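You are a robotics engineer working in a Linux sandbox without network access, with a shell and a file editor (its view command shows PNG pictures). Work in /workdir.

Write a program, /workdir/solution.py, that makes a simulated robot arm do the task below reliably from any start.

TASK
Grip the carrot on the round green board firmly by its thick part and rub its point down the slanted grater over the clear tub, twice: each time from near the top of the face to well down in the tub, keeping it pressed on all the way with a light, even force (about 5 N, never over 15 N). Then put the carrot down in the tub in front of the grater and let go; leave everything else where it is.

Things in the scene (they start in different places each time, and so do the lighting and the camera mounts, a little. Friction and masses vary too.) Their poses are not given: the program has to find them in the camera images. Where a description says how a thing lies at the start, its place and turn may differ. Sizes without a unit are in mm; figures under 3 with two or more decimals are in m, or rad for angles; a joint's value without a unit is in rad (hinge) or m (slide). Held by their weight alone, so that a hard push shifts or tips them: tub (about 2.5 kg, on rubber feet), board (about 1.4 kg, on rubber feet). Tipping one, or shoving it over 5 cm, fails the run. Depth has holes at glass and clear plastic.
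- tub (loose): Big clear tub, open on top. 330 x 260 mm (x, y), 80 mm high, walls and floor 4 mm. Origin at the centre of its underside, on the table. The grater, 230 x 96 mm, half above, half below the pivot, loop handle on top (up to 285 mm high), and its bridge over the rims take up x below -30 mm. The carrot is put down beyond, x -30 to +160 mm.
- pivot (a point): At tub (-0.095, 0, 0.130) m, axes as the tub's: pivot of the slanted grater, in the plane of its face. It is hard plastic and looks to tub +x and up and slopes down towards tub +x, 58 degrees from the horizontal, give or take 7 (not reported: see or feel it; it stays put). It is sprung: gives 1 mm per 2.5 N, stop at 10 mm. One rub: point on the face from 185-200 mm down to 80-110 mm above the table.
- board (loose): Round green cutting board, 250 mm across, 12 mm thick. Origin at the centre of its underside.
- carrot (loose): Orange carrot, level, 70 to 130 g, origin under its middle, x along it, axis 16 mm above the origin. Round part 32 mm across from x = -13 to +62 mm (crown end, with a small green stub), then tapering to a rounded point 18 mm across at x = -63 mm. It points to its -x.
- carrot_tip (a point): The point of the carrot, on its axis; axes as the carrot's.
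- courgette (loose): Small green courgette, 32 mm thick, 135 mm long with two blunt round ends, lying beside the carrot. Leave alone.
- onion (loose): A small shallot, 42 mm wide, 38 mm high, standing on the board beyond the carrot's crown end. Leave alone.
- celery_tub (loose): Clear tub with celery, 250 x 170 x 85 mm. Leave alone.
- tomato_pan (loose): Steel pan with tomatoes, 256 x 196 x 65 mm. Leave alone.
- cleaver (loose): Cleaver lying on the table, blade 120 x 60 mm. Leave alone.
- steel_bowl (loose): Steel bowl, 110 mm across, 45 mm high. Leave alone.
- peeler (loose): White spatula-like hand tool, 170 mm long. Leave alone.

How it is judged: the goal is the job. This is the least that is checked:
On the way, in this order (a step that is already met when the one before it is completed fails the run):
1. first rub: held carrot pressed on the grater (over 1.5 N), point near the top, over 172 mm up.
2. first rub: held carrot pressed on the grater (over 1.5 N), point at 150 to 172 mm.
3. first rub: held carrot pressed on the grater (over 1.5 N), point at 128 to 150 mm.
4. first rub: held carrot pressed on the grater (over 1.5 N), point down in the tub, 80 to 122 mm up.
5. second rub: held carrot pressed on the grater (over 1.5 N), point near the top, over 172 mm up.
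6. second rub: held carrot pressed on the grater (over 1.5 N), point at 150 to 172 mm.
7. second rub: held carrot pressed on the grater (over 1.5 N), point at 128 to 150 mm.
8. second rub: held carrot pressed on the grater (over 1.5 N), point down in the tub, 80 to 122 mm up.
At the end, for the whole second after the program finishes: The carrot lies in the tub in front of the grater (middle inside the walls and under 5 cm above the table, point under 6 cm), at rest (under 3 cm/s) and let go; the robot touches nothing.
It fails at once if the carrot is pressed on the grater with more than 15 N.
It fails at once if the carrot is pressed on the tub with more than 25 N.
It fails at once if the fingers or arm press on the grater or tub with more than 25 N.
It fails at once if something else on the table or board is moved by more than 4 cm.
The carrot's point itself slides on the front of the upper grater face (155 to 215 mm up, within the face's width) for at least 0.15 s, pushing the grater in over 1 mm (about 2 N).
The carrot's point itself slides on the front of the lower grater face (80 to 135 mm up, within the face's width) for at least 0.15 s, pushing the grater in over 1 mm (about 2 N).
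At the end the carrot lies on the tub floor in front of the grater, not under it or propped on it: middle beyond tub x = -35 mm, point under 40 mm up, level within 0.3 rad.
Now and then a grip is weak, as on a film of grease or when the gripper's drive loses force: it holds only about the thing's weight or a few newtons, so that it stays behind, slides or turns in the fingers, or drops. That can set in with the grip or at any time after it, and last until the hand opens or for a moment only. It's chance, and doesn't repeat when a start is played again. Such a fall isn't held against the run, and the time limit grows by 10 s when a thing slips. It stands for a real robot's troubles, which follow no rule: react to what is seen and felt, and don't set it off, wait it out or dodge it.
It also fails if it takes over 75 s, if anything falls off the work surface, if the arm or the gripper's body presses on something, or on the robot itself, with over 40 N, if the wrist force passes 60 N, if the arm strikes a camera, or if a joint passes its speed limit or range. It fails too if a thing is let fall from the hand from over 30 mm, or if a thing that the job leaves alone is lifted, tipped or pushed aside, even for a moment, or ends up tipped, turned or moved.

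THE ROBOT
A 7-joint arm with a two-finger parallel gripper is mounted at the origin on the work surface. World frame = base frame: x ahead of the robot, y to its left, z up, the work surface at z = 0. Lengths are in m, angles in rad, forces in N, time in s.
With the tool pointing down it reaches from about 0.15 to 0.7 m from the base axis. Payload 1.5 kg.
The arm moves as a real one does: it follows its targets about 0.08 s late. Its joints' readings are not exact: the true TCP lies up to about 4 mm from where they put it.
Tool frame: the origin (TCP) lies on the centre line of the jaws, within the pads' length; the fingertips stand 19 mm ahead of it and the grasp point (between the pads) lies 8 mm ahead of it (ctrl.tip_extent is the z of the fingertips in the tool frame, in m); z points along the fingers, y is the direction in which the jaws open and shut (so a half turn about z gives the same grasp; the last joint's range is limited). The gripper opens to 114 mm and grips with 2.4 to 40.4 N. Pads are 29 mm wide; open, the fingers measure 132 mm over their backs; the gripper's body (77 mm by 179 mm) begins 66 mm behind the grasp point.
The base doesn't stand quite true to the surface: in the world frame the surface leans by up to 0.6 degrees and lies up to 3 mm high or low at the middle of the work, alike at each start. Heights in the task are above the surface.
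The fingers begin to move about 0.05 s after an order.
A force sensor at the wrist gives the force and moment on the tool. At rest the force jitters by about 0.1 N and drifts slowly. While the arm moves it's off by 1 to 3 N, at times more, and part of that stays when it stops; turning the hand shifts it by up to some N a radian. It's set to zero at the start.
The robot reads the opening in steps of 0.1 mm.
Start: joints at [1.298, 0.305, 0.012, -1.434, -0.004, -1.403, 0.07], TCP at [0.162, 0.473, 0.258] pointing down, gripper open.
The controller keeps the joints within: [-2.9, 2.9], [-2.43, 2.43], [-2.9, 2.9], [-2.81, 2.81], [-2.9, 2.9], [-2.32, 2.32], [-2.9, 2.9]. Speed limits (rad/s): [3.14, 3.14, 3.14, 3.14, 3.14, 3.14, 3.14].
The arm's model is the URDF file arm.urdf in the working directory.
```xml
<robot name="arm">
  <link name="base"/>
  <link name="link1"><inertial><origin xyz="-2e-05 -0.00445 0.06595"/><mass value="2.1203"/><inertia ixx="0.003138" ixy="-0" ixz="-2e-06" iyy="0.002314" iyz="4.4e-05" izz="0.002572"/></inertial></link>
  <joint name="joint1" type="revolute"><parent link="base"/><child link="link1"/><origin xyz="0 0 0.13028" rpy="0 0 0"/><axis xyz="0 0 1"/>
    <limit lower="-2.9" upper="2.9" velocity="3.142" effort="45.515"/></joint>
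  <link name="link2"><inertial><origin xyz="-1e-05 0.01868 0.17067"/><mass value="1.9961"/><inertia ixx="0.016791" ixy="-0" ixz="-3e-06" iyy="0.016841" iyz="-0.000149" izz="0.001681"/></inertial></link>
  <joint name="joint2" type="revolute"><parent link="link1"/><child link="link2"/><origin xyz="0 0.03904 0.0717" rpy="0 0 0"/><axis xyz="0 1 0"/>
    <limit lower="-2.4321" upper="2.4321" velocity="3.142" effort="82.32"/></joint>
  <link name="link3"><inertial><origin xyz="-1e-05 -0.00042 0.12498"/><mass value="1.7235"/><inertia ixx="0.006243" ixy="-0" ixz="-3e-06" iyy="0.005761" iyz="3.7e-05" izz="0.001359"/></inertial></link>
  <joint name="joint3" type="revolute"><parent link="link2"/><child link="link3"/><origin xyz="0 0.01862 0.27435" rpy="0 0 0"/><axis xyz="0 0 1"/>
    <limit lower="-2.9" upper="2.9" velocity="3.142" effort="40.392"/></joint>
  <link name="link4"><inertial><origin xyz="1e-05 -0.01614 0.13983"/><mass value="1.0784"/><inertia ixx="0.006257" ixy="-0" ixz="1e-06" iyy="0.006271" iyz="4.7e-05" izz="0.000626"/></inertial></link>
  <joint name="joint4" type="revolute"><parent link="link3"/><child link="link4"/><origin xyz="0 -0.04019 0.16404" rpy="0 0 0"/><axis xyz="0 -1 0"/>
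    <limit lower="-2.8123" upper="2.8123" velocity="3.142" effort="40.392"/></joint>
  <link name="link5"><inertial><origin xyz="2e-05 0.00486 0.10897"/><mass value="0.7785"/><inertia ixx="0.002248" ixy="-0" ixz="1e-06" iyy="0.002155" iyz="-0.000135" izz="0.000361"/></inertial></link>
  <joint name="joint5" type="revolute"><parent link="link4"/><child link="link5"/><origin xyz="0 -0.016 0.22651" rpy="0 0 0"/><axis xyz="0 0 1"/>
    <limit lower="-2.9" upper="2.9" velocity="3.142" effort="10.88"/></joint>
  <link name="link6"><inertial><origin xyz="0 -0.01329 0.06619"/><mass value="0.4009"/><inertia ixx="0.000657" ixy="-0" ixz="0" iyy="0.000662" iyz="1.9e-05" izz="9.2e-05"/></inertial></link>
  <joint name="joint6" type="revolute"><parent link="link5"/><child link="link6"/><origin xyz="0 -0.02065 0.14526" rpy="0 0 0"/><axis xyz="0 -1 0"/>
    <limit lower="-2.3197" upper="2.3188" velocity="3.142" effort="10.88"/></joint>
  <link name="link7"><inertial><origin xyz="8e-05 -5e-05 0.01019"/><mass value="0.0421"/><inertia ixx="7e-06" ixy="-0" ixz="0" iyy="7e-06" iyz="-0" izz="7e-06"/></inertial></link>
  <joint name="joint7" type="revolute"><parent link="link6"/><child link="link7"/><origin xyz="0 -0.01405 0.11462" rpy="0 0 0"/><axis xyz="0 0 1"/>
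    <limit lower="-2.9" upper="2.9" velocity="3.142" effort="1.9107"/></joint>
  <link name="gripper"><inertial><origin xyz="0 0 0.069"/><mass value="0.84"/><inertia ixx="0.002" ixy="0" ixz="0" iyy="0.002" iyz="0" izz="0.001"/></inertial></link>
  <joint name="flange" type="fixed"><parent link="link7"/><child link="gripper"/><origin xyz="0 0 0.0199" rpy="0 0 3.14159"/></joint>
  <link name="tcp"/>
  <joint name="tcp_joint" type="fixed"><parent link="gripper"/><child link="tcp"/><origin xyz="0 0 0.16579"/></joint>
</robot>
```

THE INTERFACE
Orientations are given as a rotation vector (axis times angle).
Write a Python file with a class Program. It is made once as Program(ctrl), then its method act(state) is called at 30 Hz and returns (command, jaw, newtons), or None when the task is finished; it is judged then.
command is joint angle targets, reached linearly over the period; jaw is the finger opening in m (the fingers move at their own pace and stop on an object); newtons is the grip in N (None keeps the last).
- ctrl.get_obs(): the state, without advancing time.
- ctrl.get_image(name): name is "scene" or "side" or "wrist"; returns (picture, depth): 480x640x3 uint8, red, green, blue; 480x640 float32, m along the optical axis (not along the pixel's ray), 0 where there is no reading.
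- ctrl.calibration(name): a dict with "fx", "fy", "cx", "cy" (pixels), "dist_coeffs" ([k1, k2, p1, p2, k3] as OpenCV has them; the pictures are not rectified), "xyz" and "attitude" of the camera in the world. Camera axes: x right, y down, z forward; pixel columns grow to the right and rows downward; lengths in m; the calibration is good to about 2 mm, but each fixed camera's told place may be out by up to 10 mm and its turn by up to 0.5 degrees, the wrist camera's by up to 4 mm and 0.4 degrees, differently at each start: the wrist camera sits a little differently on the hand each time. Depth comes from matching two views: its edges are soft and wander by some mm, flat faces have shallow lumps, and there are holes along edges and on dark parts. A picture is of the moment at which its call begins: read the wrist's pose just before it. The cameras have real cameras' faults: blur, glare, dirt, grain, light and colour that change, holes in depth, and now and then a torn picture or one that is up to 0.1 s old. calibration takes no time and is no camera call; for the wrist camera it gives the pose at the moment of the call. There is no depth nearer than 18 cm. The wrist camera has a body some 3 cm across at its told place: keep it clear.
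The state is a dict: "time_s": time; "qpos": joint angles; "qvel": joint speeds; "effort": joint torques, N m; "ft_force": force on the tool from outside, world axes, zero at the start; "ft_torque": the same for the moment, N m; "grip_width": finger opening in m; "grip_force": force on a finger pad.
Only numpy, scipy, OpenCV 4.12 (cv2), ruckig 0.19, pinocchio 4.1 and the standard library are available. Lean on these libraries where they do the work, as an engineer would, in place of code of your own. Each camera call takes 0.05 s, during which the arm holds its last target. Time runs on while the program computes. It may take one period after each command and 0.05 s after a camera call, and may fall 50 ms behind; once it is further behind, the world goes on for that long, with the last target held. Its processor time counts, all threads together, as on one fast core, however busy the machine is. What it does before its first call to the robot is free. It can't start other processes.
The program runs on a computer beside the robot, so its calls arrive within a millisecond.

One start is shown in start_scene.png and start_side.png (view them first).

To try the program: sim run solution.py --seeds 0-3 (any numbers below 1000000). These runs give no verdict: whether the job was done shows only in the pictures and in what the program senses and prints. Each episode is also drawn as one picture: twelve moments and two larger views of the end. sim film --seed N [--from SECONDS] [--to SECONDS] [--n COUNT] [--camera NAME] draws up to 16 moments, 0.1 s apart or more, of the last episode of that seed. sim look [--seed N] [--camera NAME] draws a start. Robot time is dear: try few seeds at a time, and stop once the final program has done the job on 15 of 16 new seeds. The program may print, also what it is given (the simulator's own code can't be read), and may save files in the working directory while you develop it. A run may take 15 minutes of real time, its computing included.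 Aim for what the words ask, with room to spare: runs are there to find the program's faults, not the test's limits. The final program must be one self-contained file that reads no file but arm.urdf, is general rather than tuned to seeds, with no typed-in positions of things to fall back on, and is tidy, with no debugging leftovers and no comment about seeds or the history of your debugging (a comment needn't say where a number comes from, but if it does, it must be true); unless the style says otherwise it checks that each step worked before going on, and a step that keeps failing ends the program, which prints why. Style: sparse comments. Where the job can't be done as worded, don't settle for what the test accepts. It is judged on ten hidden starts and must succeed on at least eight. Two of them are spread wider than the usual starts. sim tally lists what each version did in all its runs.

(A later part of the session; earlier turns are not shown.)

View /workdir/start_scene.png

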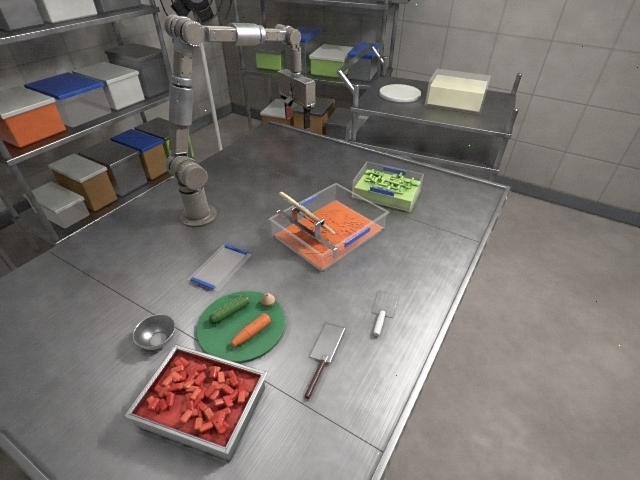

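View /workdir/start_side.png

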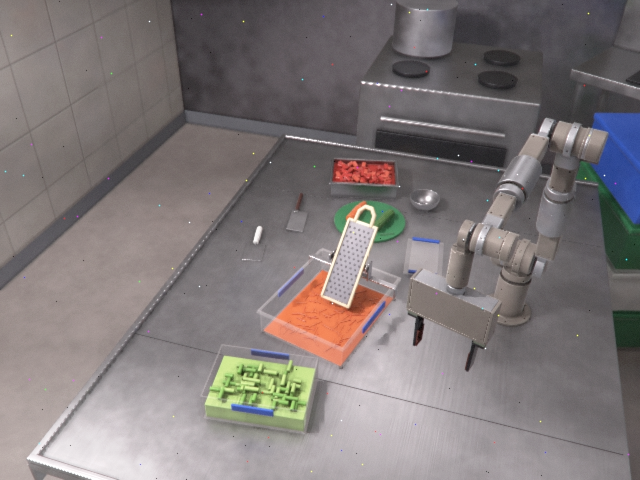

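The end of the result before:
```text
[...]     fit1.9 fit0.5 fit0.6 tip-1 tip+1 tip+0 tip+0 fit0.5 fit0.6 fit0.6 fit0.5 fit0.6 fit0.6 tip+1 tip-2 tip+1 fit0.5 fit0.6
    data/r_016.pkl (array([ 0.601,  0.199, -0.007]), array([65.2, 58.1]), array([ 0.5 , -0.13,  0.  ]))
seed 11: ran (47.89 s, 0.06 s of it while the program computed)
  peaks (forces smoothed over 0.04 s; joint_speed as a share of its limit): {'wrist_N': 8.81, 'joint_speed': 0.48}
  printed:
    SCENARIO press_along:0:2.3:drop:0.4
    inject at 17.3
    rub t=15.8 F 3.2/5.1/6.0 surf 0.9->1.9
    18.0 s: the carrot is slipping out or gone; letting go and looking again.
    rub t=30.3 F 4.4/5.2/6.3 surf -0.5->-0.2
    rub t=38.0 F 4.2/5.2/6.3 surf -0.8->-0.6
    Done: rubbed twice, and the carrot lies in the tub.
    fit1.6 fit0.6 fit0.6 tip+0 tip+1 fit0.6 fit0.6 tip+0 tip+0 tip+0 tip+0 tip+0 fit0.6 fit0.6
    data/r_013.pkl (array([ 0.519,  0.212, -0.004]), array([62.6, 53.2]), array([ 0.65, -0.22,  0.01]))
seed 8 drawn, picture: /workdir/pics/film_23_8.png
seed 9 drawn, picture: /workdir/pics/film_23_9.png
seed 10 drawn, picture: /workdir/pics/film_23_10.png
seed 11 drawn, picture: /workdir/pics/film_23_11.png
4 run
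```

```bash
cd /workdir; sim film --seed 10 --from 22 --to 44 --n 16 --camera side; python3 dev/tl.py 16 | sed -n 28,75p; python3 dev/im.py 16 15
```

View /workdir/pics/b.png

```text
picture: /workdir/pics/part_0_10.png
22.6 put_down/travel/try_travel                    w=8.9 f=0.0 [ 0.588  0.172  0.238 -2.005 -0.1    0.   ]
23.6 put_down/move                                 w=0.5 f=0.0 [ 0.631  0.264  0.105 -2.005  0.26   0.   ]
23.9 put_down/settled_force                        w=0.5 f=0.0 [ 0.631  0.264  0.105 -2.005  0.26   0.   ]
24.1 put_down                                      w=0.5 f=0.0 [ 0.631  0.264  0.105 -2.005  0.26   0.   ]
24.7 locate/look_down_at/try_travel                w=50.6 f=0.0 [ 0.631  0.264  0.105 -2.005  0.26   0.   ]
25.4 locate/look_down_at/wait                      w=113.9 f=0.0 [ 0.621  0.278  0.193 -2.005  0.     0.   ]
25.9 locate/look_down_at/try_travel                w=114.0 f=0.0 [ 0.621  0.278  0.193 -2.005  0.     0.   ]
26.5 locate/look_down_at/wait                      w=114.0 f=0.0 [ 0.626  0.274  0.217 -2.023  0.     0.   ]
27.0 reach_for/travel/try_travel                   w=114.0 f=0.0 [ 0.626  0.274  0.217 -2.023  0.     0.   ]
27.9 reach_for/move                                w=50.1 f=0.0 [ 0.606  0.195  0.105 -2.041  0.419  0.   ]
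28.4 reach_for/settled_force                       w=50.1 f=0.0 [ 0.6    0.184  0.078 -2.041  0.419  0.   ]
28.6 reach_for/move_until_stopped                  w=50.1 f=0.0 [ 0.6    0.184  0.078 -2.041  0.419  0.   ]
29.6 reach_for/wait                                w=50.1 f=0.0 [ 0.595  0.173  0.05  -2.041  0.419  0.   ]
29.7 lift                                          w=50.1 f=0.0 [ 0.595  0.173  0.05  -2.041  0.419  0.   ]
30.0 lift/wait                                     w=31.6 f=40.0 [ 0.595  0.173  0.05  -2.041  0.419  0.   ]
30.1 lift/move                                     w=31.6 f=40.0 [ 0.595  0.173  0.05  -2.041  0.419  0.   ]
32.3 lift/wait                                     w=31.6 f=40.0 [ 0.62   0.227  0.082 -2.041  0.419  0.   ]
32.4 put_down/travel/try_travel                    w=31.6 f=40.0 [ 0.62   0.227  0.082 -2.041  0.419  0.   ]
33.4 put_down/move                                 w=31.6 f=40.0 [ 0.631  0.265  0.104 -2.005 -0.3    0.   ]
34.1 put_down/settled_force                        w=31.6 f=40.0 [ 0.631  0.265  0.048 -2.005 -0.3    0.   ]
34.3 put_down/move_until_stopped                   w=31.6 f=40.0 [ 0.631  0.265  0.048 -2.005 -0.3    0.   ]
35.0 put_down/wait                                 w=32.1 f=40.0 [ 0.631  0.264  0.034 -2.005 -0.3    0.   ]
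35.2 put_down/move_until_stopped                   w=32.1 f=40.0 [ 0.631  0.264  0.034 -2.005 -0.3    0.   ]
36.2 put_down                                      w=31.9 f=40.0 [ 0.634  0.264  0.016 -2.005 -0.3    0.   ]
36.5 put_down/wait                                 w=51.0 f=40.0 [ 0.634  0.264  0.016 -2.005 -0.3    0.   ]
36.6 put_down/move                                 w=51.9 f=0.9 [ 0.634  0.264  0.016 -2.005 -0.3    0.   ]
37.3 locate/look_down_at/try_travel                w=52.0 f=0.0 [ 0.627  0.248  0.073 -2.005 -0.3    0.   ]
38.1 locate/look_down_at/wait                      w=113.9 f=0.0 [ 0.63   0.298  0.119 -2.005  0.     0.   ]
38.5 reach_for/travel/try_travel                   w=114.0 f=0.0 [ 0.63   0.298  0.119 -2.005  0.     0.   ]
39.2 reach_for/move                                w=60.1 f=0.0 [ 0.643  0.274  0.073 -1.999  0.266  0.   ]
39.8 reach_for/settled_force                       w=60.0 f=0.0 [ 0.64   0.266  0.044 -1.999  0.266  0.   ]
40.0 reach_for/move_until_stopped                  w=60.0 f=0.0 [ 0.64   0.266  0.044 -1.999  0.266  0.   ]
41.0 reach_for/wait                                w=60.0 f=0.0 [ 0.636  0.259  0.015 -1.999  0.266  0.   ]
41.1 lift                                          w=60.0 f=0.0 [ 0.636  0.259  0.015 -1.999  0.266  0.   ]
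41.5 lift/wait                                     w=31.5 f=40.0 [ 0.636  0.259  0.015 -1.999  0.266  0.   ]
41.6 lift/move                                     w=31.6 f=40.0 [ 0.636  0.259  0.015 -1.999  0.266  0.   ]
42.2 lift/wait                                     w=31.5 f=40.0 [ 0.636  0.259  0.045 -1.999  0.266  0.   ]
42.4 rub/travel/try_travel                         w=31.5 f=40.0 [ 0.636  0.259  0.045 -1.999  0.266  0.   ]
43.5 rub/wait                                      w=31.5 f=40.0 [ 0.583  0.16   0.229 -2.005 -0.1    0.   ]
43.8 rub/move                                      w=31.5 f=40.0 [ 0.583  0.16   0.229 -2.005 -0.1    0.   ]
44.3 rub/wait                                      w=31.5 f=40.0 [ 0.575  0.144  0.219 -2.005 -0.1    0.   ]
44.5 rub/settled_force                             w=31.5 f=40.0 [ 0.575  0.144  0.219 -2.005 -0.1    0.   ]
44.6 rub/move_until_stopped                        w=31.5 f=40.0 [ 0.575  0.144  0.219 -2.005 -0.1    0.   ]
45.5 rub/press_along/press_along/press             w=31.5 f=40.0 [ 0.573  0.139  0.215 -2.005 -0.1    0.   ]
49.5 rub/move                                      w=31.5 f=40.0 [ 0.599  0.195  0.115 -2.005 -0.1    0.   ]
50.2 put_down/travel/try_travel                    w=31.5 f=40.0 [ 0.606  0.211  0.126 -2.005 -0.1    0.   ]
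51.0 put_down/move                                 w=31.5 f=40.0 [ 0.63   0.263  0.105 -2.005  0.26   0.   ]
51.8 put_down/settled_force                        w=31.5 f=40.0 [ 0.63   0.263  0.03  -2.005  0.26   0.   ]
```

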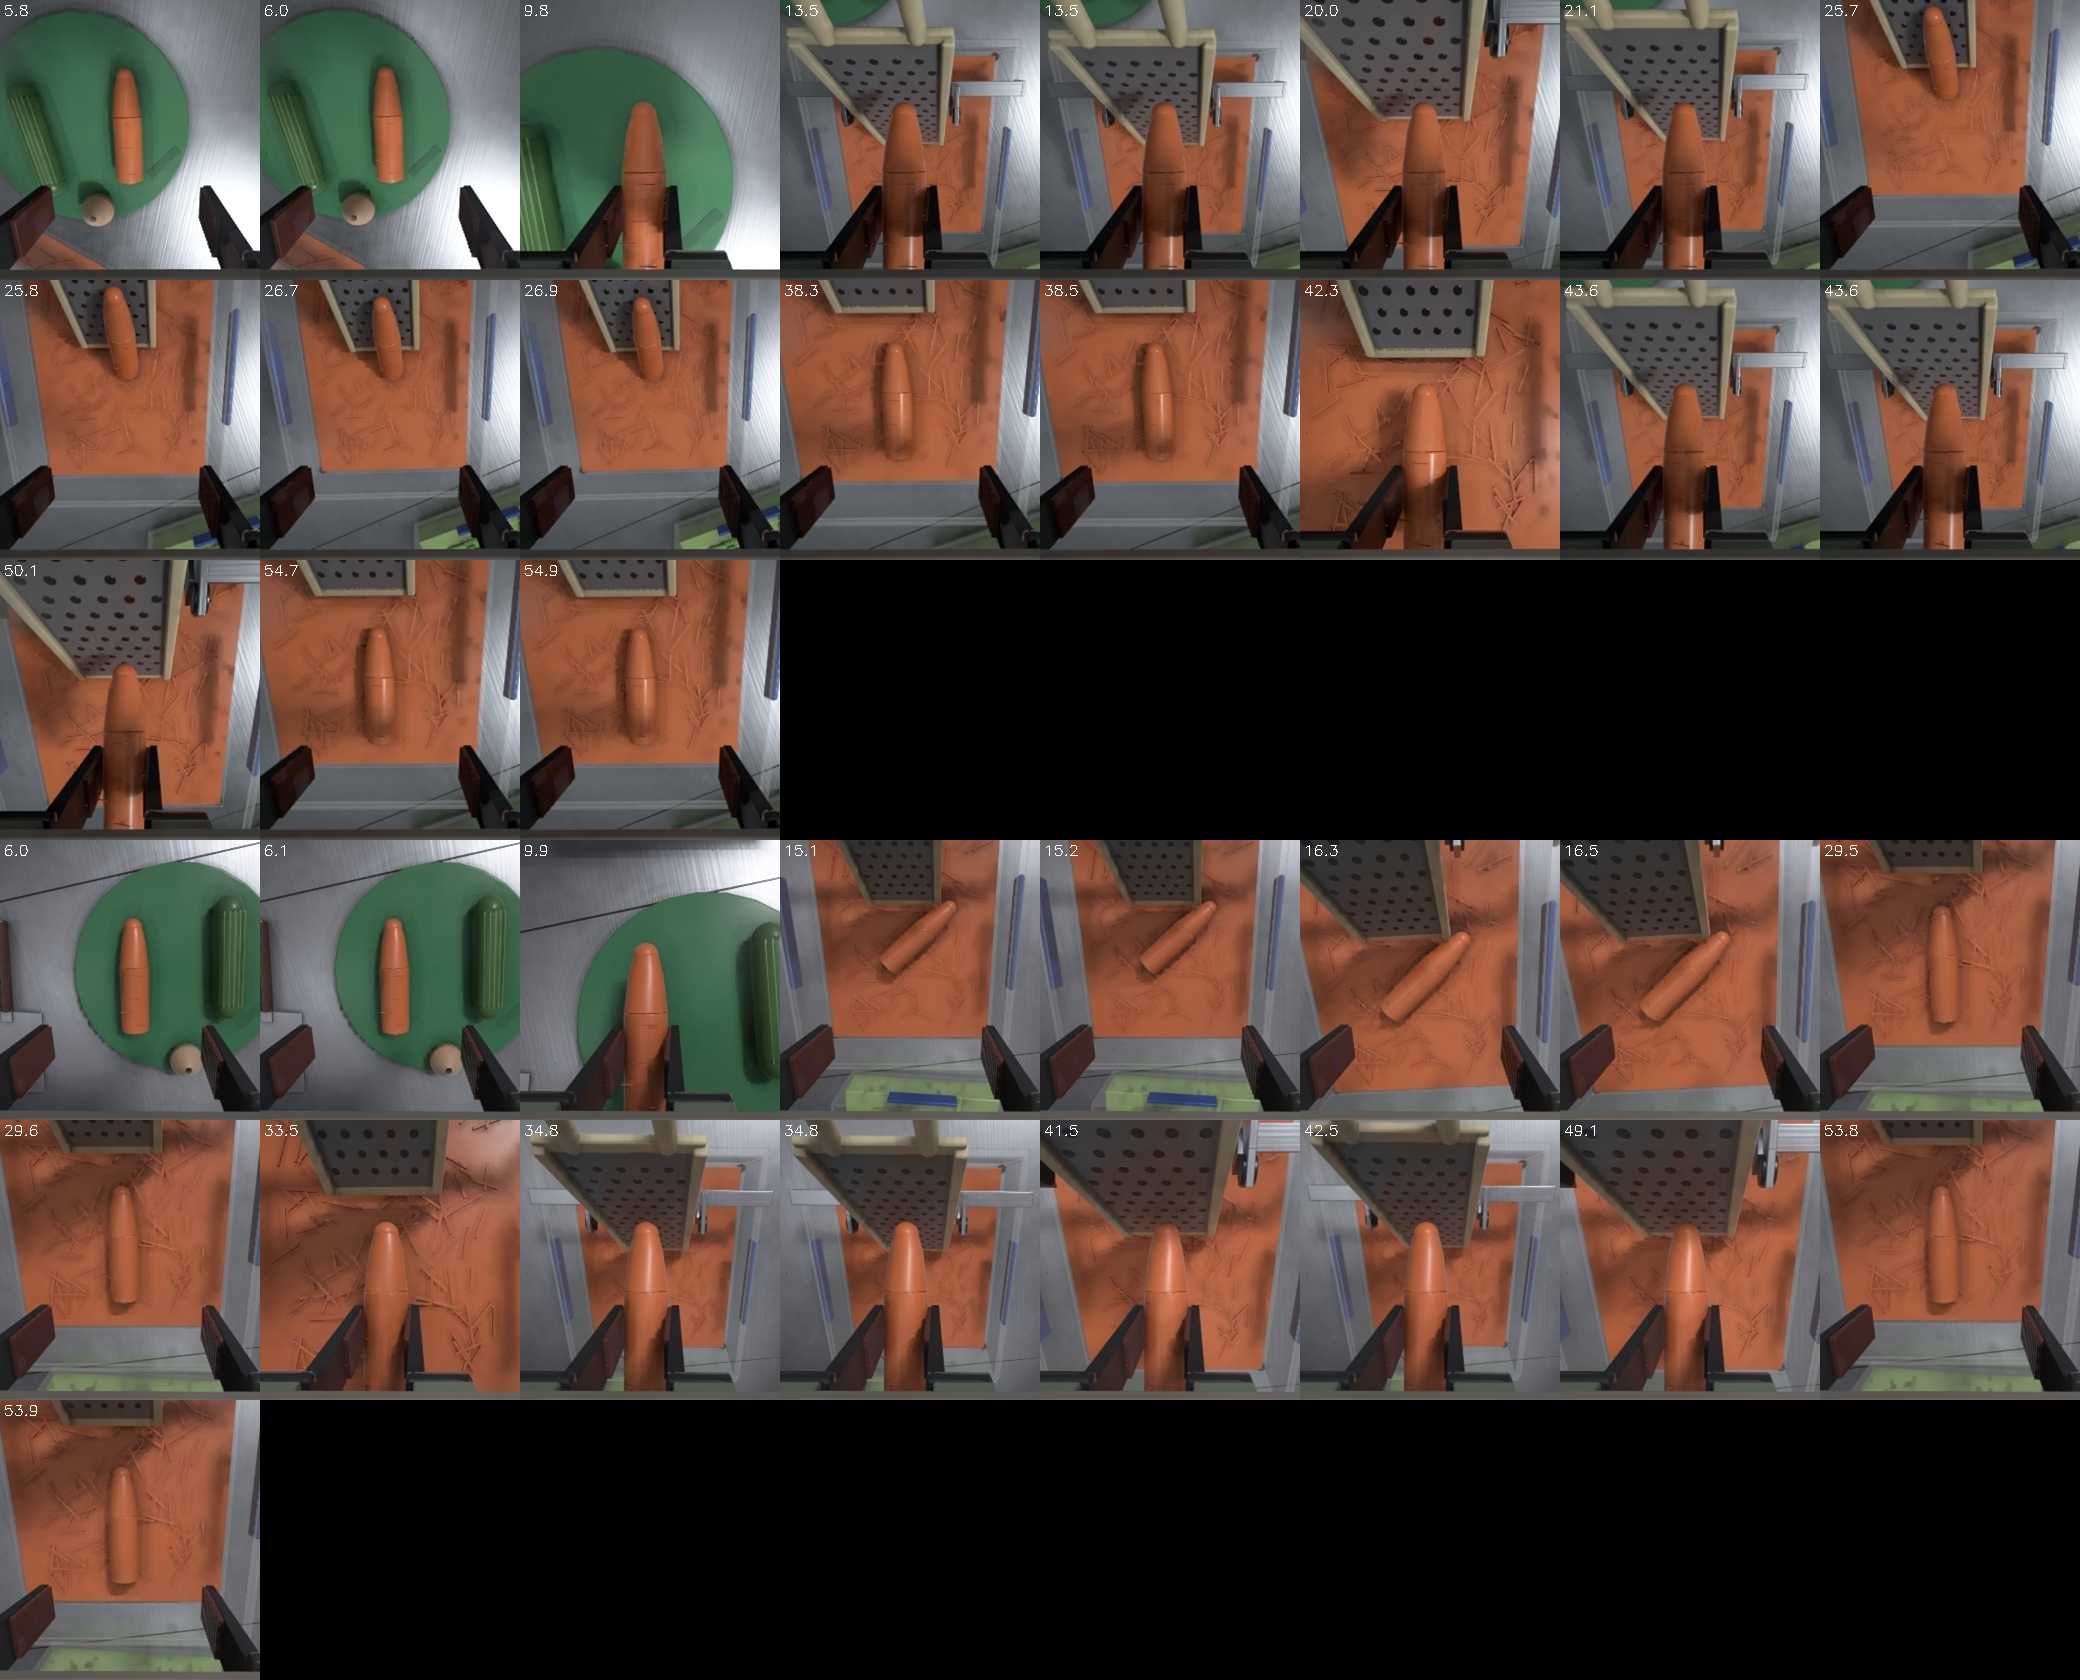

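```bash
cd /workdir; PYTHONPATH=dev python3 - <<'E'
from u import *
for n in range(9):
    L=pickle.load(open('data/r_%03d.pkl'%n,'rb'))['log'];S=[s for s in L if s['where'].startswith('rub') or s['where'].startswith('lift/move')]
    f=np.array([s['grip_force'] for s in S]);w=np.array([s['grip_width'] for s in S]);print(n,np.sort(f)[:4],w.min(),w.max())
from ed import *
rep('''                guess = yield from self.put_down(self.resting_pose(), 0.015)
''','''                rest = self.resting_pose()
                yield from self.travel(shifted(rest, LET_DOWN * UP))
                yield from self.check_grip(0.007)
                guess = yield from self.put_down(rest, 0.015)
''')
rep('''                guess = yield from self.put_down(self.resting_pose() if lifted_clear else grasp, 0.09)''','''                yield from self.wait(0.3)
                guess = yield from self.put_down(self.resting_pose() if lifted_clear else grasp, LET_DOWN)''')
rep("CARRY_HEIGHT, APPROACH = 0.15, 0.06","CARRY_HEIGHT, APPROACH, LET_DOWN = 0.15, 0.06, 0.09")
rep("shifted(pose, 0.09 * UP)","shifted(pose, LET_DOWN * UP)")
rep("shifted(pose, 0.045 * UP)","shifted(pose, LET_DOWN / 2 * UP)")
rep("self.travel(shifted(rest, 0.09 * UP))","self.travel(shifted(rest, LET_DOWN * UP))")
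rep('''        for pose in [*sample_path([top, bottom], RUB_SPEED), *[bottom] * 6]:
''','''        forces = []
        for pose in [*sample_path([top, bottom], RUB_SPEED), *[bottom] * 6]:
''')
rep('''            yield from press(pose)

''','''            yield from press(pose)
            forces.append(force)
        self.rubs += 1
        print(f"Rub {self.rubs}: {min(forces):.1f} to {max(forces):.1f} N, mean {np.mean(forces):.1f} N.")

''')
rep('''zero)
            self.rubs += 1
''','''zero)
''')
save()
E
sed -n '345,$p' solution.py; awk 'length>120' solution.py
```

```text
                                       for y in np.linspace(-0.004, 0.004, 7)])
    x, y, z = np.moveaxis((probes - cal["xyz"]) @ pin.exp3(np.asarray(cal["attitude"])), 2, 0)
    u = np.clip(np.rint(cal["fx"] * x / z + cal["cx"]), 0, 639).astype(int)
    v = np.clip(np.rint(cal["fy"] * y / z + cal["cy"]), 0, 479).astype(int)
    r, g, _ = np.moveaxis(cv2.medianBlur(rgb, 3)[v, u].astype(float), 2, 0)
    level = np.median((r - g)[:, 8:20])
    # The carrot is too near to give depth, unlike the orange gratings behind it.
    on_carrot = (r - g > 0.6 * level) & (r > 1.15 * g) & (depth[v, u] < z + 0.01)
    return 0.001 * np.median(on_carrot.sum(1)) - 0.024


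class Program:
    def __init__(self, ctrl):
        self.ctrl = ctrl
        self.arm = Arm()
        self.state = self.q = self.pose = None
        self.jaw, self.grip = JAW_OPEN, FIRM
        self.tub = self.obstacles = self.board = None
        self.held = None  # the carrot in the hand's frame
        self.held_width = None
        self.face_offset = None  # where the face is felt with this grip, beyond where it is seen
        self.last_held_at = None
        self.rubs = 0
        self.job = self.run()

    def act(self, state):
        self.state = state
        if self.q is None:
            self.q = np.array(state["qpos"])
            self.pose = self.arm.pose(self.q)
        if self.held and not self.hand_empty():
            self.last_held_at = self.arm.fk(state["qpos"])[0]
        try:
            next(self.job)
        except StopIteration:
            return None
        except Failure as why:
            print(f"Stopped after {self.rubs} of 2 rubs: {why}")
            return None
        return self.q, self.jaw, self.grip

    def run(self):
        guess = yield from self.survey()
        for grips in range(MAX_GRIPS + 1):
            carrot, view = yield from self.locate(guess)
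            if self.rubs == 2 and self.tub.has_in_front(carrot):
                print("Done: rubbed twice, and the carrot lies in the tub.")
                return
            if grips == MAX_GRIPS:
                raise Failure(f"the job is not done after {MAX_GRIPS} grips")
            lifted_clear = False
            try:
                grasp = yield from self.reach_for(carrot, view)
                yield from self.lift(carrot)
                lifted_clear = True
                while self.rubs < 2 and self.fit_for_rubbing():
                    yield from self.rub()
                guess = yield from self.put_down(self.resting_pose(), 0.015)
            except Retry as why:
                print(f"{self.state['time_s']:.1f} s: {why}; letting go and looking again.")
                guess = yield from self.put_down(self.resting_pose() if lifted_clear else grasp, 0.09)

    # Motion

    def wait(self, seconds):
        for _ in range(round(seconds / DT)):
            yield

    def settled_force(self, seconds=0.2):
        readings = []
        for _ in range(round(seconds / DT)):
            yield
            readings.append(self.state["ft_force"])
        return np.mean(readings, axis=0)

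    def step_to(self, pose):
        q = self.arm.ik(pose, self.q)
        if q is None:
            raise Failure("the hand's target is out of reach")
        self.pose, self.q = pose, q
        yield

    def move(self, offset, speed=0.15):
        for pose in sample_path([self.pose, shifted(self.pose, offset)], speed, blend=0.3):
            yield from self.step_to(pose)

    def move_until_stopped(self, goal, speed, zero, newtons):
        """Go straight towards a pose; True if a force against the motion stopped it."""
        forward = unit(goal[:3] - self.pose[:3])
        for pose in sample_path([self.pose, goal], speed, blend=0.3):
            if (zero - self.state["ft_force"]) @ forward > newtons:
                yield from self.step_to(np.r_[self.arm.fk(self.state["qpos"])[0], self.pose[3:]])
                return True
            yield from self.step_to(pose)
        return False

    def ways_out(self, pose):
        """Ways from a pose to carrying height: straight up, or first away from the grater's top."""
        z = max(pose[2], self.tub.origin[2] + CARRY_HEIGHT)
        away = shifted(pose, 0.09 * unit((pose[:3] - self.tub.pivot - 0.12 * self.tub.uphill) * [1, 1, 0]))
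        return [at_height(pose, z)], [shifted(away, 0.03 * UP), at_height(away, z)]

    def routes(self, start, goal):
        """Ways between two poses: straight, lifted, round the grater, and over it."""
        if np.linalg.norm((goal - start)[:2]) < 0.12:
            yield []
        order = 1 if self.tub.local(start[:3])[0] < self.tub.local(goal[:3])[0] else -1
        near = self.tub.near_side()
        for out, back in itertools.product(self.ways_out(start), self.ways_out(goal)):
            for corners in DETOURS:
                vias = [np.r_[self.tub.world(x, near * y, CARRY_HEIGHT), start[3:] + share * (goal[3:] - start[3:])]
                        for (x, y), share in zip(corners[::order], np.linspace(0.3, 0.8, len(corners)))]
                for via in vias:
                    via[3] = np.clip(via[3], heading(via) - 2.5, heading(via) + 2.5)
                yield [*out, *vias, *back[::-1]]
        yield [at_height(start, 0.36), at_height(goal, 0.36)]

    def carrot_at(self, pose):
        axes = hand_axes(pose)
        return Carrot(pose[:3] + axes @ self.held.middle, axes @ self.held.ahead)

    def room(self, pose):
        gap = clearance(pose, self.obstacles, max(self.jaw, self.state["grip_width"]))
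        return min(gap, surface_distance(self.carrot_at(pose), self.obstacles).min()) if self.held else gap

    def try_travel(self, goal):
        """Go to a pose by the first clear route; False if there is none."""
        at_ends = 0.7 * min(self.room(self.pose), self.room(goal))
        for margin, speed in ((0.025, 0.35), (0.012, 0.2)):
            for vias in self.routes(self.pose, goal):
                path = sample_path([self.pose, *vias, goal], speed)
                if all(self.room(pose) >= min(margin, at_ends) for pose in path[::2]):
                    joints = self.arm.follow(path, self.q)
                    if joints is not None:
                        for self.q in joints:
                            yield
                        self.pose = goal
                        return True
        return False

    def travel(self, goal):
        if not (yield from self.try_travel(goal)):
            raise Failure("there is no clear way to the next place")

    # Seeing

    def picture(self, camera):
        return (self.ctrl.calibration(camera), *self.ctrl.get_image(camera))

    def survey(self):
        """Place the tub and the board; returns a first guess at the carrot."""
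        guess = yield from self.retried(self.look_from_afar, "the board and the grater were not found")
        self.obstacles = self.tub.outline()
        side = self.tub.near_side()
        poses = (hand_pose(self.tub.world(x, side * y, 0.25), self.tub.yaw, -0.2, -3 * side * y)
                 for x, y in itertools.product((-0.01, -0.05), (0, 0.04, 0.08, 0.12)))
        pose = next((pose for pose in poses if self.room(pose) > 0.03 and self.arm.reaches(pose)), None)
        if pose is None:
            raise Failure("the grater is out of reach")
        yield from self.travel(pose)
        yield from self.wait(0.3)
        self.tub = yield from self.retried(self.look_at_grater, "the grater's face could not be measured")
        self.obstacles = self.tub.outline()
        return guess

    def retried(self, look, complaint):
        for _ in range(4):
            found = look()
            if found is not None:
                return found
            yield from self.wait(0.15)
        raise Failure(complaint)

    def look_from_afar(self):
        views = [View(*self.picture(camera)) for camera in ("scene", "side")]
        floors = clusters(np.vstack([v.points(-0.02, 0.02, v.orange) for v in views]), 0.01)
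        boards = clusters(np.vstack([v.points(-0.01, 0.025, v.green) for v in views]), 0.01)
        if not floors or not boards:
            return None
        tall = np.vstack([v.points(0.11, 0.23) for v in views])
        tall = tall[np.linalg.norm((tall - floors[0].mean(0))[:, :2], axis=1) < 0.28]
        graters = clusters(tall[cKDTree(self.arm.skeleton(self.q)).query(tall)[0] > 0.11], 0.01)
        if not graters or len(graters[0]) < 100:
            return None
        self.tub = Tub(views[1], graters[0], 0.007)
        self.board = boards[0].mean(0)
        if abs(self.tub.slope - FACE_SLOPE) > 0.3:
            return None
        seen = (find_carrot(view, self.tub, 0.004, self.board) for view in views)
        return next(filter(None, seen), Carrot(self.board + RADIUS * UP, -self.tub.axes[:, 0]))

    def look_at_grater(self):
        view = View(*self.picture("wrist"))
        near = view.points(0.055, 0.22)
        near = near[(np.abs((near - self.tub.pivot) @ self.tub.normal) < 0.04)
                    & (np.abs(self.tub.local(near)[:, 1]) < 0.1)]
        if len(near) < 1000:
            return None
        tub = Tub(view, near, 0.003)
        return tub if abs(tub.slope - FACE_SLOPE) < 0.18 and 0.06 < tub.width < 0.115 else None

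    def viewpoint(self, carrot):
        """A clear, reachable pose from which the wrist camera has depth on all of a carrot, or None."""
        top = carrot.middle + TIP * abs(carrot.ahead[2]) * UP
        for up, turn, back in itertools.product((0.105, 0.18, 0.3), (0, 0.8, -0.8, np.pi, 1.6, -1.6), (0.03, -0.01, 0.1)):
            yaw = heading(carrot.ahead) + turn
            pose = hand_pose(top + rot(2, yaw) @ [-back - 0.1 * abs(carrot.ahead[2]), -0.015, up], yaw)
            if self.room(pose) > 0.025 and self.arm.reaches(pose):
                return pose
        return None

    def likely_places(self, guess):
        usual = -self.tub.axes[:, 0]
        in_tub = Carrot(self.tub.world(0.05, 0, 0.095), usual)
        if guess:
            yield Carrot(guess.middle, np.copysign(1, guess.ahead @ usual) * guess.ahead)
        elif self.tub.local(self.last_held_at)[0] > PIVOT[0] and self.tub.holds(self.last_held_at):
            yield in_tub
        for camera in ("scene", "side"):
            seen = find_carrot(View(*self.picture(camera)), self.tub, 0.004)
            if seen:
                yield Carrot(seen.middle, np.copysign(1, seen.ahead @ usual) * seen.ahead)
        if self.last_held_at is not None:
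            yield Carrot(at_height(self.last_held_at, 0.095), usual)
        yield in_tub
        yield Carrot(self.board + 0.05 * UP, usual)

    def look_down_at(self, place):
        """The carrot once it lies still, as the wrist camera sees it from above a place."""
        pose = self.viewpoint(place)
        if pose is None or not (yield from self.try_travel(pose)):
            return None
        yield from self.wait(0.25)
        last, misses = None, 0
        for _ in range(12):
            view = View(*self.picture("wrist"))
            carrot = find_carrot(view, self.tub, 0.002)
            if carrot and last and np.linalg.norm(carrot.middle - last.middle) < 0.002:
                return carrot, view
            last, misses = carrot, misses + (carrot is None)
            if misses == 3:
                break
            yield from self.wait(0.1)
        return None

    def locate(self, guess):
        self.jaw = JAW_OPEN
        for place in self.likely_places(guess):
            found = yield from self.look_down_at(place)
            if found:
                carrot = found[0]
                off_centre = np.linalg.norm((carrot.middle - place.middle)[:2]) > 0.08
                if off_centre or abs(wrap(heading(carrot.ahead) - heading(place.ahead))) > 0.7:
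                    found = (yield from self.look_down_at(carrot)) or found
                return found
        raise Failure("the carrot was not found within reach")

    # Gripping

    def plan_grasp(self, carrot, view):
        """The grasp of the thick part that is best for rubbing among those with room round them."""
        around = view.points(view.above_table(carrot.middle) - 0.007, 0.1)
        around = around[np.linalg.norm(around - carrot.middle, axis=1) < 0.15]
        seen = thinned(around[surface_distance(carrot, around) > 0.007], 1000)
        seen = seen[cKDTree(around).query_ball_point(seen, 0.005, return_length=True) > 15]
        obstacles = np.vstack([self.obstacles, seen])
        obstacles = obstacles[np.linalg.norm((obstacles - carrot.middle)[:, :2], axis=1) < 0.28]
        rise = np.arcsin(carrot.ahead[2])
        upper_side = unit(UP - carrot.ahead[2] * carrot.ahead)
        rolls = (0, 0.15, -0.15, 0.3, -0.3, 0.45, -0.45)
        for_rubbing = list(itertools.product((1,), (0.012, 0.028), rolls, (0.26, 0.0, 0.5)))
        for_moving = list(itertools.product((1, -1), (0.012, 0.028), rolls, (0.0, 0.26, 0.5, -0.3, -0.6, 0.8)))
        for grasps, margin, jaw in ((for_rubbing, 0.008, 0.06), (for_rubbing, 0.005, 0.048), (for_moving, 0.005, 0.05),
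                                    (for_moving, 0.001, 0.05), (for_moving, 0.001, 0.042)):
            for sense, back, roll, pitch in grasps:
                # Raised just enough for the lowest corner of the fingertips to clear what the carrot lies on.
                dip = (0.011 * np.cos(pitch) + 0.0145 * abs(np.sin(pitch))) * np.cos(roll)
                dip += (jaw / 2 + 0.005) * abs(np.sin(roll))
                pose = hand_pose(carrot.middle - back * carrot.ahead + max(0, dip - 0.012) * upper_side,
                                 heading(sense * carrot.ahead), sense * (pitch + rise), roll)
                if (dip < 0.024 and clearance(pose, obstacles, jaw, swept=True) > margin and self.arm.reaches(pose)
                        and self.arm.reaches(shifted(pose, -APPROACH * hand_axes(pose)[:, 2]))):
                    return pose, jaw
        raise Failure("there is no room to grip the carrot")

    def reach_for(self, carrot, view):
        grasp, self.jaw = self.plan_grasp(carrot, view)
        fingers = hand_axes(grasp)[:, 2]
        yield from self.travel(shifted(grasp, -APPROACH * fingers))
        yield from self.move((APPROACH - 0.03) * fingers)
        zero = yield from self.settled_force()
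        if (yield from self.move_until_stopped(grasp, 0.045, zero, 6)):
            yield from self.move(-0.003 * fingers)
        yield from self.wait(0.15)
        return self.pose

    def lift(self, carrot):
        if surface_distance(carrot, self.pose[None, :3])[0] > -0.003:
            raise Retry("the fingers were stopped short of the carrot")
        self.jaw, self.grip = 0.0, FIRM
        for _ in range(40):
            yield
            if self.state["grip_force"] > 0.9 * FIRM:
                break
        yield from self.wait(0.15)
        axes = hand_axes(self.pose)
        self.held = Carrot((carrot.middle - self.pose[:3]) @ axes * [1, 0, 1], unit(carrot.ahead @ axes * [1, 0, 1]))
        self.held_width, self.face_offset = self.state["grip_width"], None
        self.last_held_at = self.pose[:3]
        if abs(self.held_width - 2 * RADIUS) > 0.004:
            raise Retry("the jaws did not close on the thick part")
        self.feel_grip()
        ends = self.tub.local(carrot.middle + np.outer([CROWN, TIP], carrot.ahead))
        if self.tub.holds(carrot.middle) and PIVOT[0] < ends[:, 0].min() < -0.015:
            yield from self.move(self.tub.axes @ [-0.01 - ends[:, 0].min(), 0, 0.002], speed=0.05)
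        yield from self.move(0.03 * UP, speed=0.1)
        yield from self.wait(0.1)
        yield from self.check_grip(0.009, adopt=True)

    def hand_empty(self):
        return self.state["grip_width"] < JAW_EMPTY

    def fit_for_rubbing(self):
        return self.held.ahead[0] > 0 and self.held.ahead[2] > -0.1 and self.held.middle @ self.held.ahead < 0.036

    def feel_grip(self):
        if abs(self.state["grip_width"] - self.held_width) > 0.0015:
            raise Retry("the carrot is slipping out or gone")
        if self.state["grip_force"] < 0.5 * FIRM:
            raise Retry("the grip is weak")

    def check_grip(self, tolerance=0.0035, adopt=False):
        """Feel and see that the carrot sits in the hand as before; adopt takes its point to be where it is seen."""
        self.feel_grip()
        if not self.fit_for_rubbing():
            return
        for _ in range(3):
            carrot = self.carrot_at(self.arm.pose(self.state["qpos"]))
            error = tip_error(*self.picture("wrist"), carrot)
            if abs(error) < tolerance:
                if adopt:
                    self.held = Carrot(self.held.middle + error * self.held.ahead, self.held.ahead)
                return
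            yield
        raise Retry(f"the carrot's point has moved {error * 1000:.0f} mm in the hand")

    # Rubbing

    def rub_pose(self, height, turn, roll):
        """The hand pose in which the carrot's point just meets the face at a height above the table."""
        tub = self.tub
        pose = hand_pose(tub.pivot, tub.yaw + np.pi + turn, -0.1, roll)
        axes = hand_axes(pose)
        ahead = axes @ self.held.ahead
        point = tub.pivot + TIP_RADIUS * (tub.normal + ahead)
        point += tub.uphill * (height - tub.local(point)[2]) / tub.uphill[2]
        return np.r_[point - TIP * ahead - axes @ self.held.middle, pose[3:]]

    def rub_attitude(self):
        for roll, turn in itertools.product((0, 0.15, -0.15, 0.3, -0.3, 0.45, -0.45), (0, 0.15, 0.3, -0.15, -0.3)):
            line = [self.rub_pose(height, turn, roll) for height in (RUB_TOP, RUB_BOTTOM)]
            clear_of_face = [shifted(pose, STAND_OFF * self.tub.normal) for pose in line]
            if all(self.arm.reaches(pose) and self.room(pose) > 0.015 for pose in clear_of_face):
                return turn, roll
        raise Failure("the grater is out of reach")

    def refine_face(self):
        """Seen from the hand's turn for rubbing, the camera's mounting error is the same as for the carrot."""
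        points = View(*self.picture("wrist")).points(0.05, 0.2)
        gaps = (points[np.abs(self.tub.local(points)[:, 1]) < 0.033] - self.tub.pivot) @ self.tub.normal
        gaps = gaps[np.abs(gaps) < 0.015]
        if len(gaps) < 300:
            return False
        self.tub.slide(np.median(gaps) / np.sin(self.tub.slope))
        self.obstacles = self.tub.outline()
        return True

    def rub(self):
        normal = self.tub.normal
        attitude = self.rub_attitude()
        yield from self.travel(shifted(self.rub_pose(RUB_TOP, *attitude), STAND_OFF * normal))
        yield from self.wait(0.15)
        yield from self.check_grip(0.0055, adopt=self.face_offset is None)
        if self.face_offset is None and self.refine_face():
            self.face_offset = 0.0
        doubt = 0.015 if self.face_offset is None else 0.007
        top, bottom = (self.rub_pose(height, *attitude) for height in (RUB_TOP, RUB_BOTTOM))
        yield from self.move(top[:3] + doubt * normal - self.pose[:3], speed=0.08)
        yield from self.wait(0.15)
        zero = yield from self.settled_force()
        try:
            self.feel_grip()
            if not (yield from self.move_until_stopped(shifted(top, -(doubt + 0.003) * normal), 0.012, zero, 2.0)):
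                raise Retry("the carrot's point did not meet the grater")
            yield from self.press_along(top, bottom, zero)
            self.rubs += 1
        except Retry:
            yield from self.move(0.035 * normal)
            raise
        yield from self.move(0.02 * normal, speed=0.06)
        yield from self.check_grip()

    def press_along(self, top, bottom, zero):
        """Press and slide, keeping the target RUB_FORCE / SPRING inside the face as it is felt."""
        normal = self.tub.normal
        surface, force, push = (top - self.pose)[:3] @ normal - 2.0 / SPRING, 2.0, 0.0

        def press(pose):
            nonlocal surface, force, push
            self.feel_grip()
            reading = (self.state["ft_force"] - zero) @ normal
            depth = (top[:3] - self.arm.fk(self.state["qpos"])[0]) @ normal
            force += 0.3 * (reading - force)
            surface += 0.2 * (depth - reading / SPRING - surface)
            push += 0.035 * (5 * (RUB_FORCE - reading) / SPRING - push)  # against the joints' friction
            if force > 10:
                raise Retry("the carrot pressed too hard")
            yield from self.step_to(shifted(pose, -(surface + RUB_FORCE / SPRING + push) * normal))

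        for tick in range(round(1.5 / DT)):
            yield from press(top)
            if tick * DT > 0.3 and force > RUB_FORCE - 1:
                break
        if self.face_offset is not None and abs(surface - self.face_offset) > 0.004:
            raise Retry("the carrot's point is not where it should be")
        self.face_offset = surface
        for pose in [*sample_path([top, bottom], RUB_SPEED), *[bottom] * 6]:
            if force < 2.5 or abs(surface - self.face_offset) > 0.003:
                raise Retry("the carrot gave way in the fingers")
            yield from press(pose)

    # Putting down

    def resting_pose(self):
        """The hand pose that lays the carrot in front of the grater, pointing at it as nearly as reach allows."""
        x, _, z = self.held.ahead
        side = self.tub.near_side()
        for turn, roll, along, across in itertools.product(
                (0, 0.4, -0.4, 0.8, -0.8, 1.2, -1.2), (0, 0.15, -0.15, 0.3, -0.3),
                (0.06, 0.045, 0.075), (0, 0.025 * side, -0.02 * side)):
            pose = hand_pose(self.tub.world(along, across, TUB_FLOOR + RADIUS),
                             self.tub.yaw + np.pi * (x > 0) + turn, np.clip(np.arctan(z / x), -0.3, 0.3), roll)
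            pose = shifted(pose, -hand_axes(pose) @ self.held.middle)
            above = shifted(pose, 0.09 * UP)
            if (self.arm.reaches(above) and clearance(pose, self.obstacles, 0.052, swept=True) > 0.012
                    and min(self.room(pose), self.room(shifted(pose, 0.045 * UP))) > 0.012):
                return pose
        raise Failure("the tub's floor is out of reach")

    def put_down(self, rest, doubt):
        """Lower the carrot, feeling for the ground over the last stretch; returns where it lies, if known."""
        on_the_spot = np.linalg.norm((self.pose - rest)[:2]) < 0.005
        if self.held and not self.hand_empty() and not (on_the_spot and self.pose[2] < rest[2] + 0.002):
            if not on_the_spot:
                yield from self.travel(shifted(rest, 0.09 * UP))
            doubt += TIP * abs(self.carrot_at(rest).ahead[2])
            yield from self.move(min(0, rest[2] + doubt - self.pose[2]) * UP)
            zero = yield from self.settled_force()
            lowest = shifted(rest, -0.008 * UP)
            if not self.hand_empty():
                yield from self.move_until_stopped(lowest, 0.035, zero, 3.5)
                if self.pose[2] > rest[2] + 0.006 and not self.hand_empty():
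                    # It touched early, so it hangs askew: let it swing level in the fingers.
                    self.grip = LOOSE
                    yield from self.wait(0.2)
                    yield from self.move_until_stopped(lowest, 0.03, zero, 9)
        lies = None
        if self.pose[2] < rest[2] + 0.035 and (on_the_spot or not self.hand_empty()):
            lies = Carrot(rest[:3], direction(rest[3], 0))
        self.held = None
        self.jaw = float(np.clip(2 * RADIUS + 2 * clearance(self.pose, self.obstacles, 2 * RADIUS), 0.042, 0.052))
        for _ in range(45):
            yield
            if self.state["grip_width"] > self.jaw - 0.003:
                break
        else:
            raise Failure("the jaws did not open")
        if self.pose[2] < rest[2] + 0.06:
            yield from self.wait(0.15)
            yield from self.move(-APPROACH * hand_axes(self.pose)[:, 2])
        return lies
        for up, turn, back in itertools.product((0.105, 0.18, 0.3), (0, 0.8, -0.8, np.pi, 1.6, -1.6), (0.03, -0.01, 0.1)):
Traceback (most recent call last):
  File "<stdin>", line 1, in <module>
  File "/workdir/dev/u.py", line 1, in <module>
    import pickle,numpy as np,cv2,pinocchio as pin
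ModuleNotFoundError: No module named 'cv2'
```

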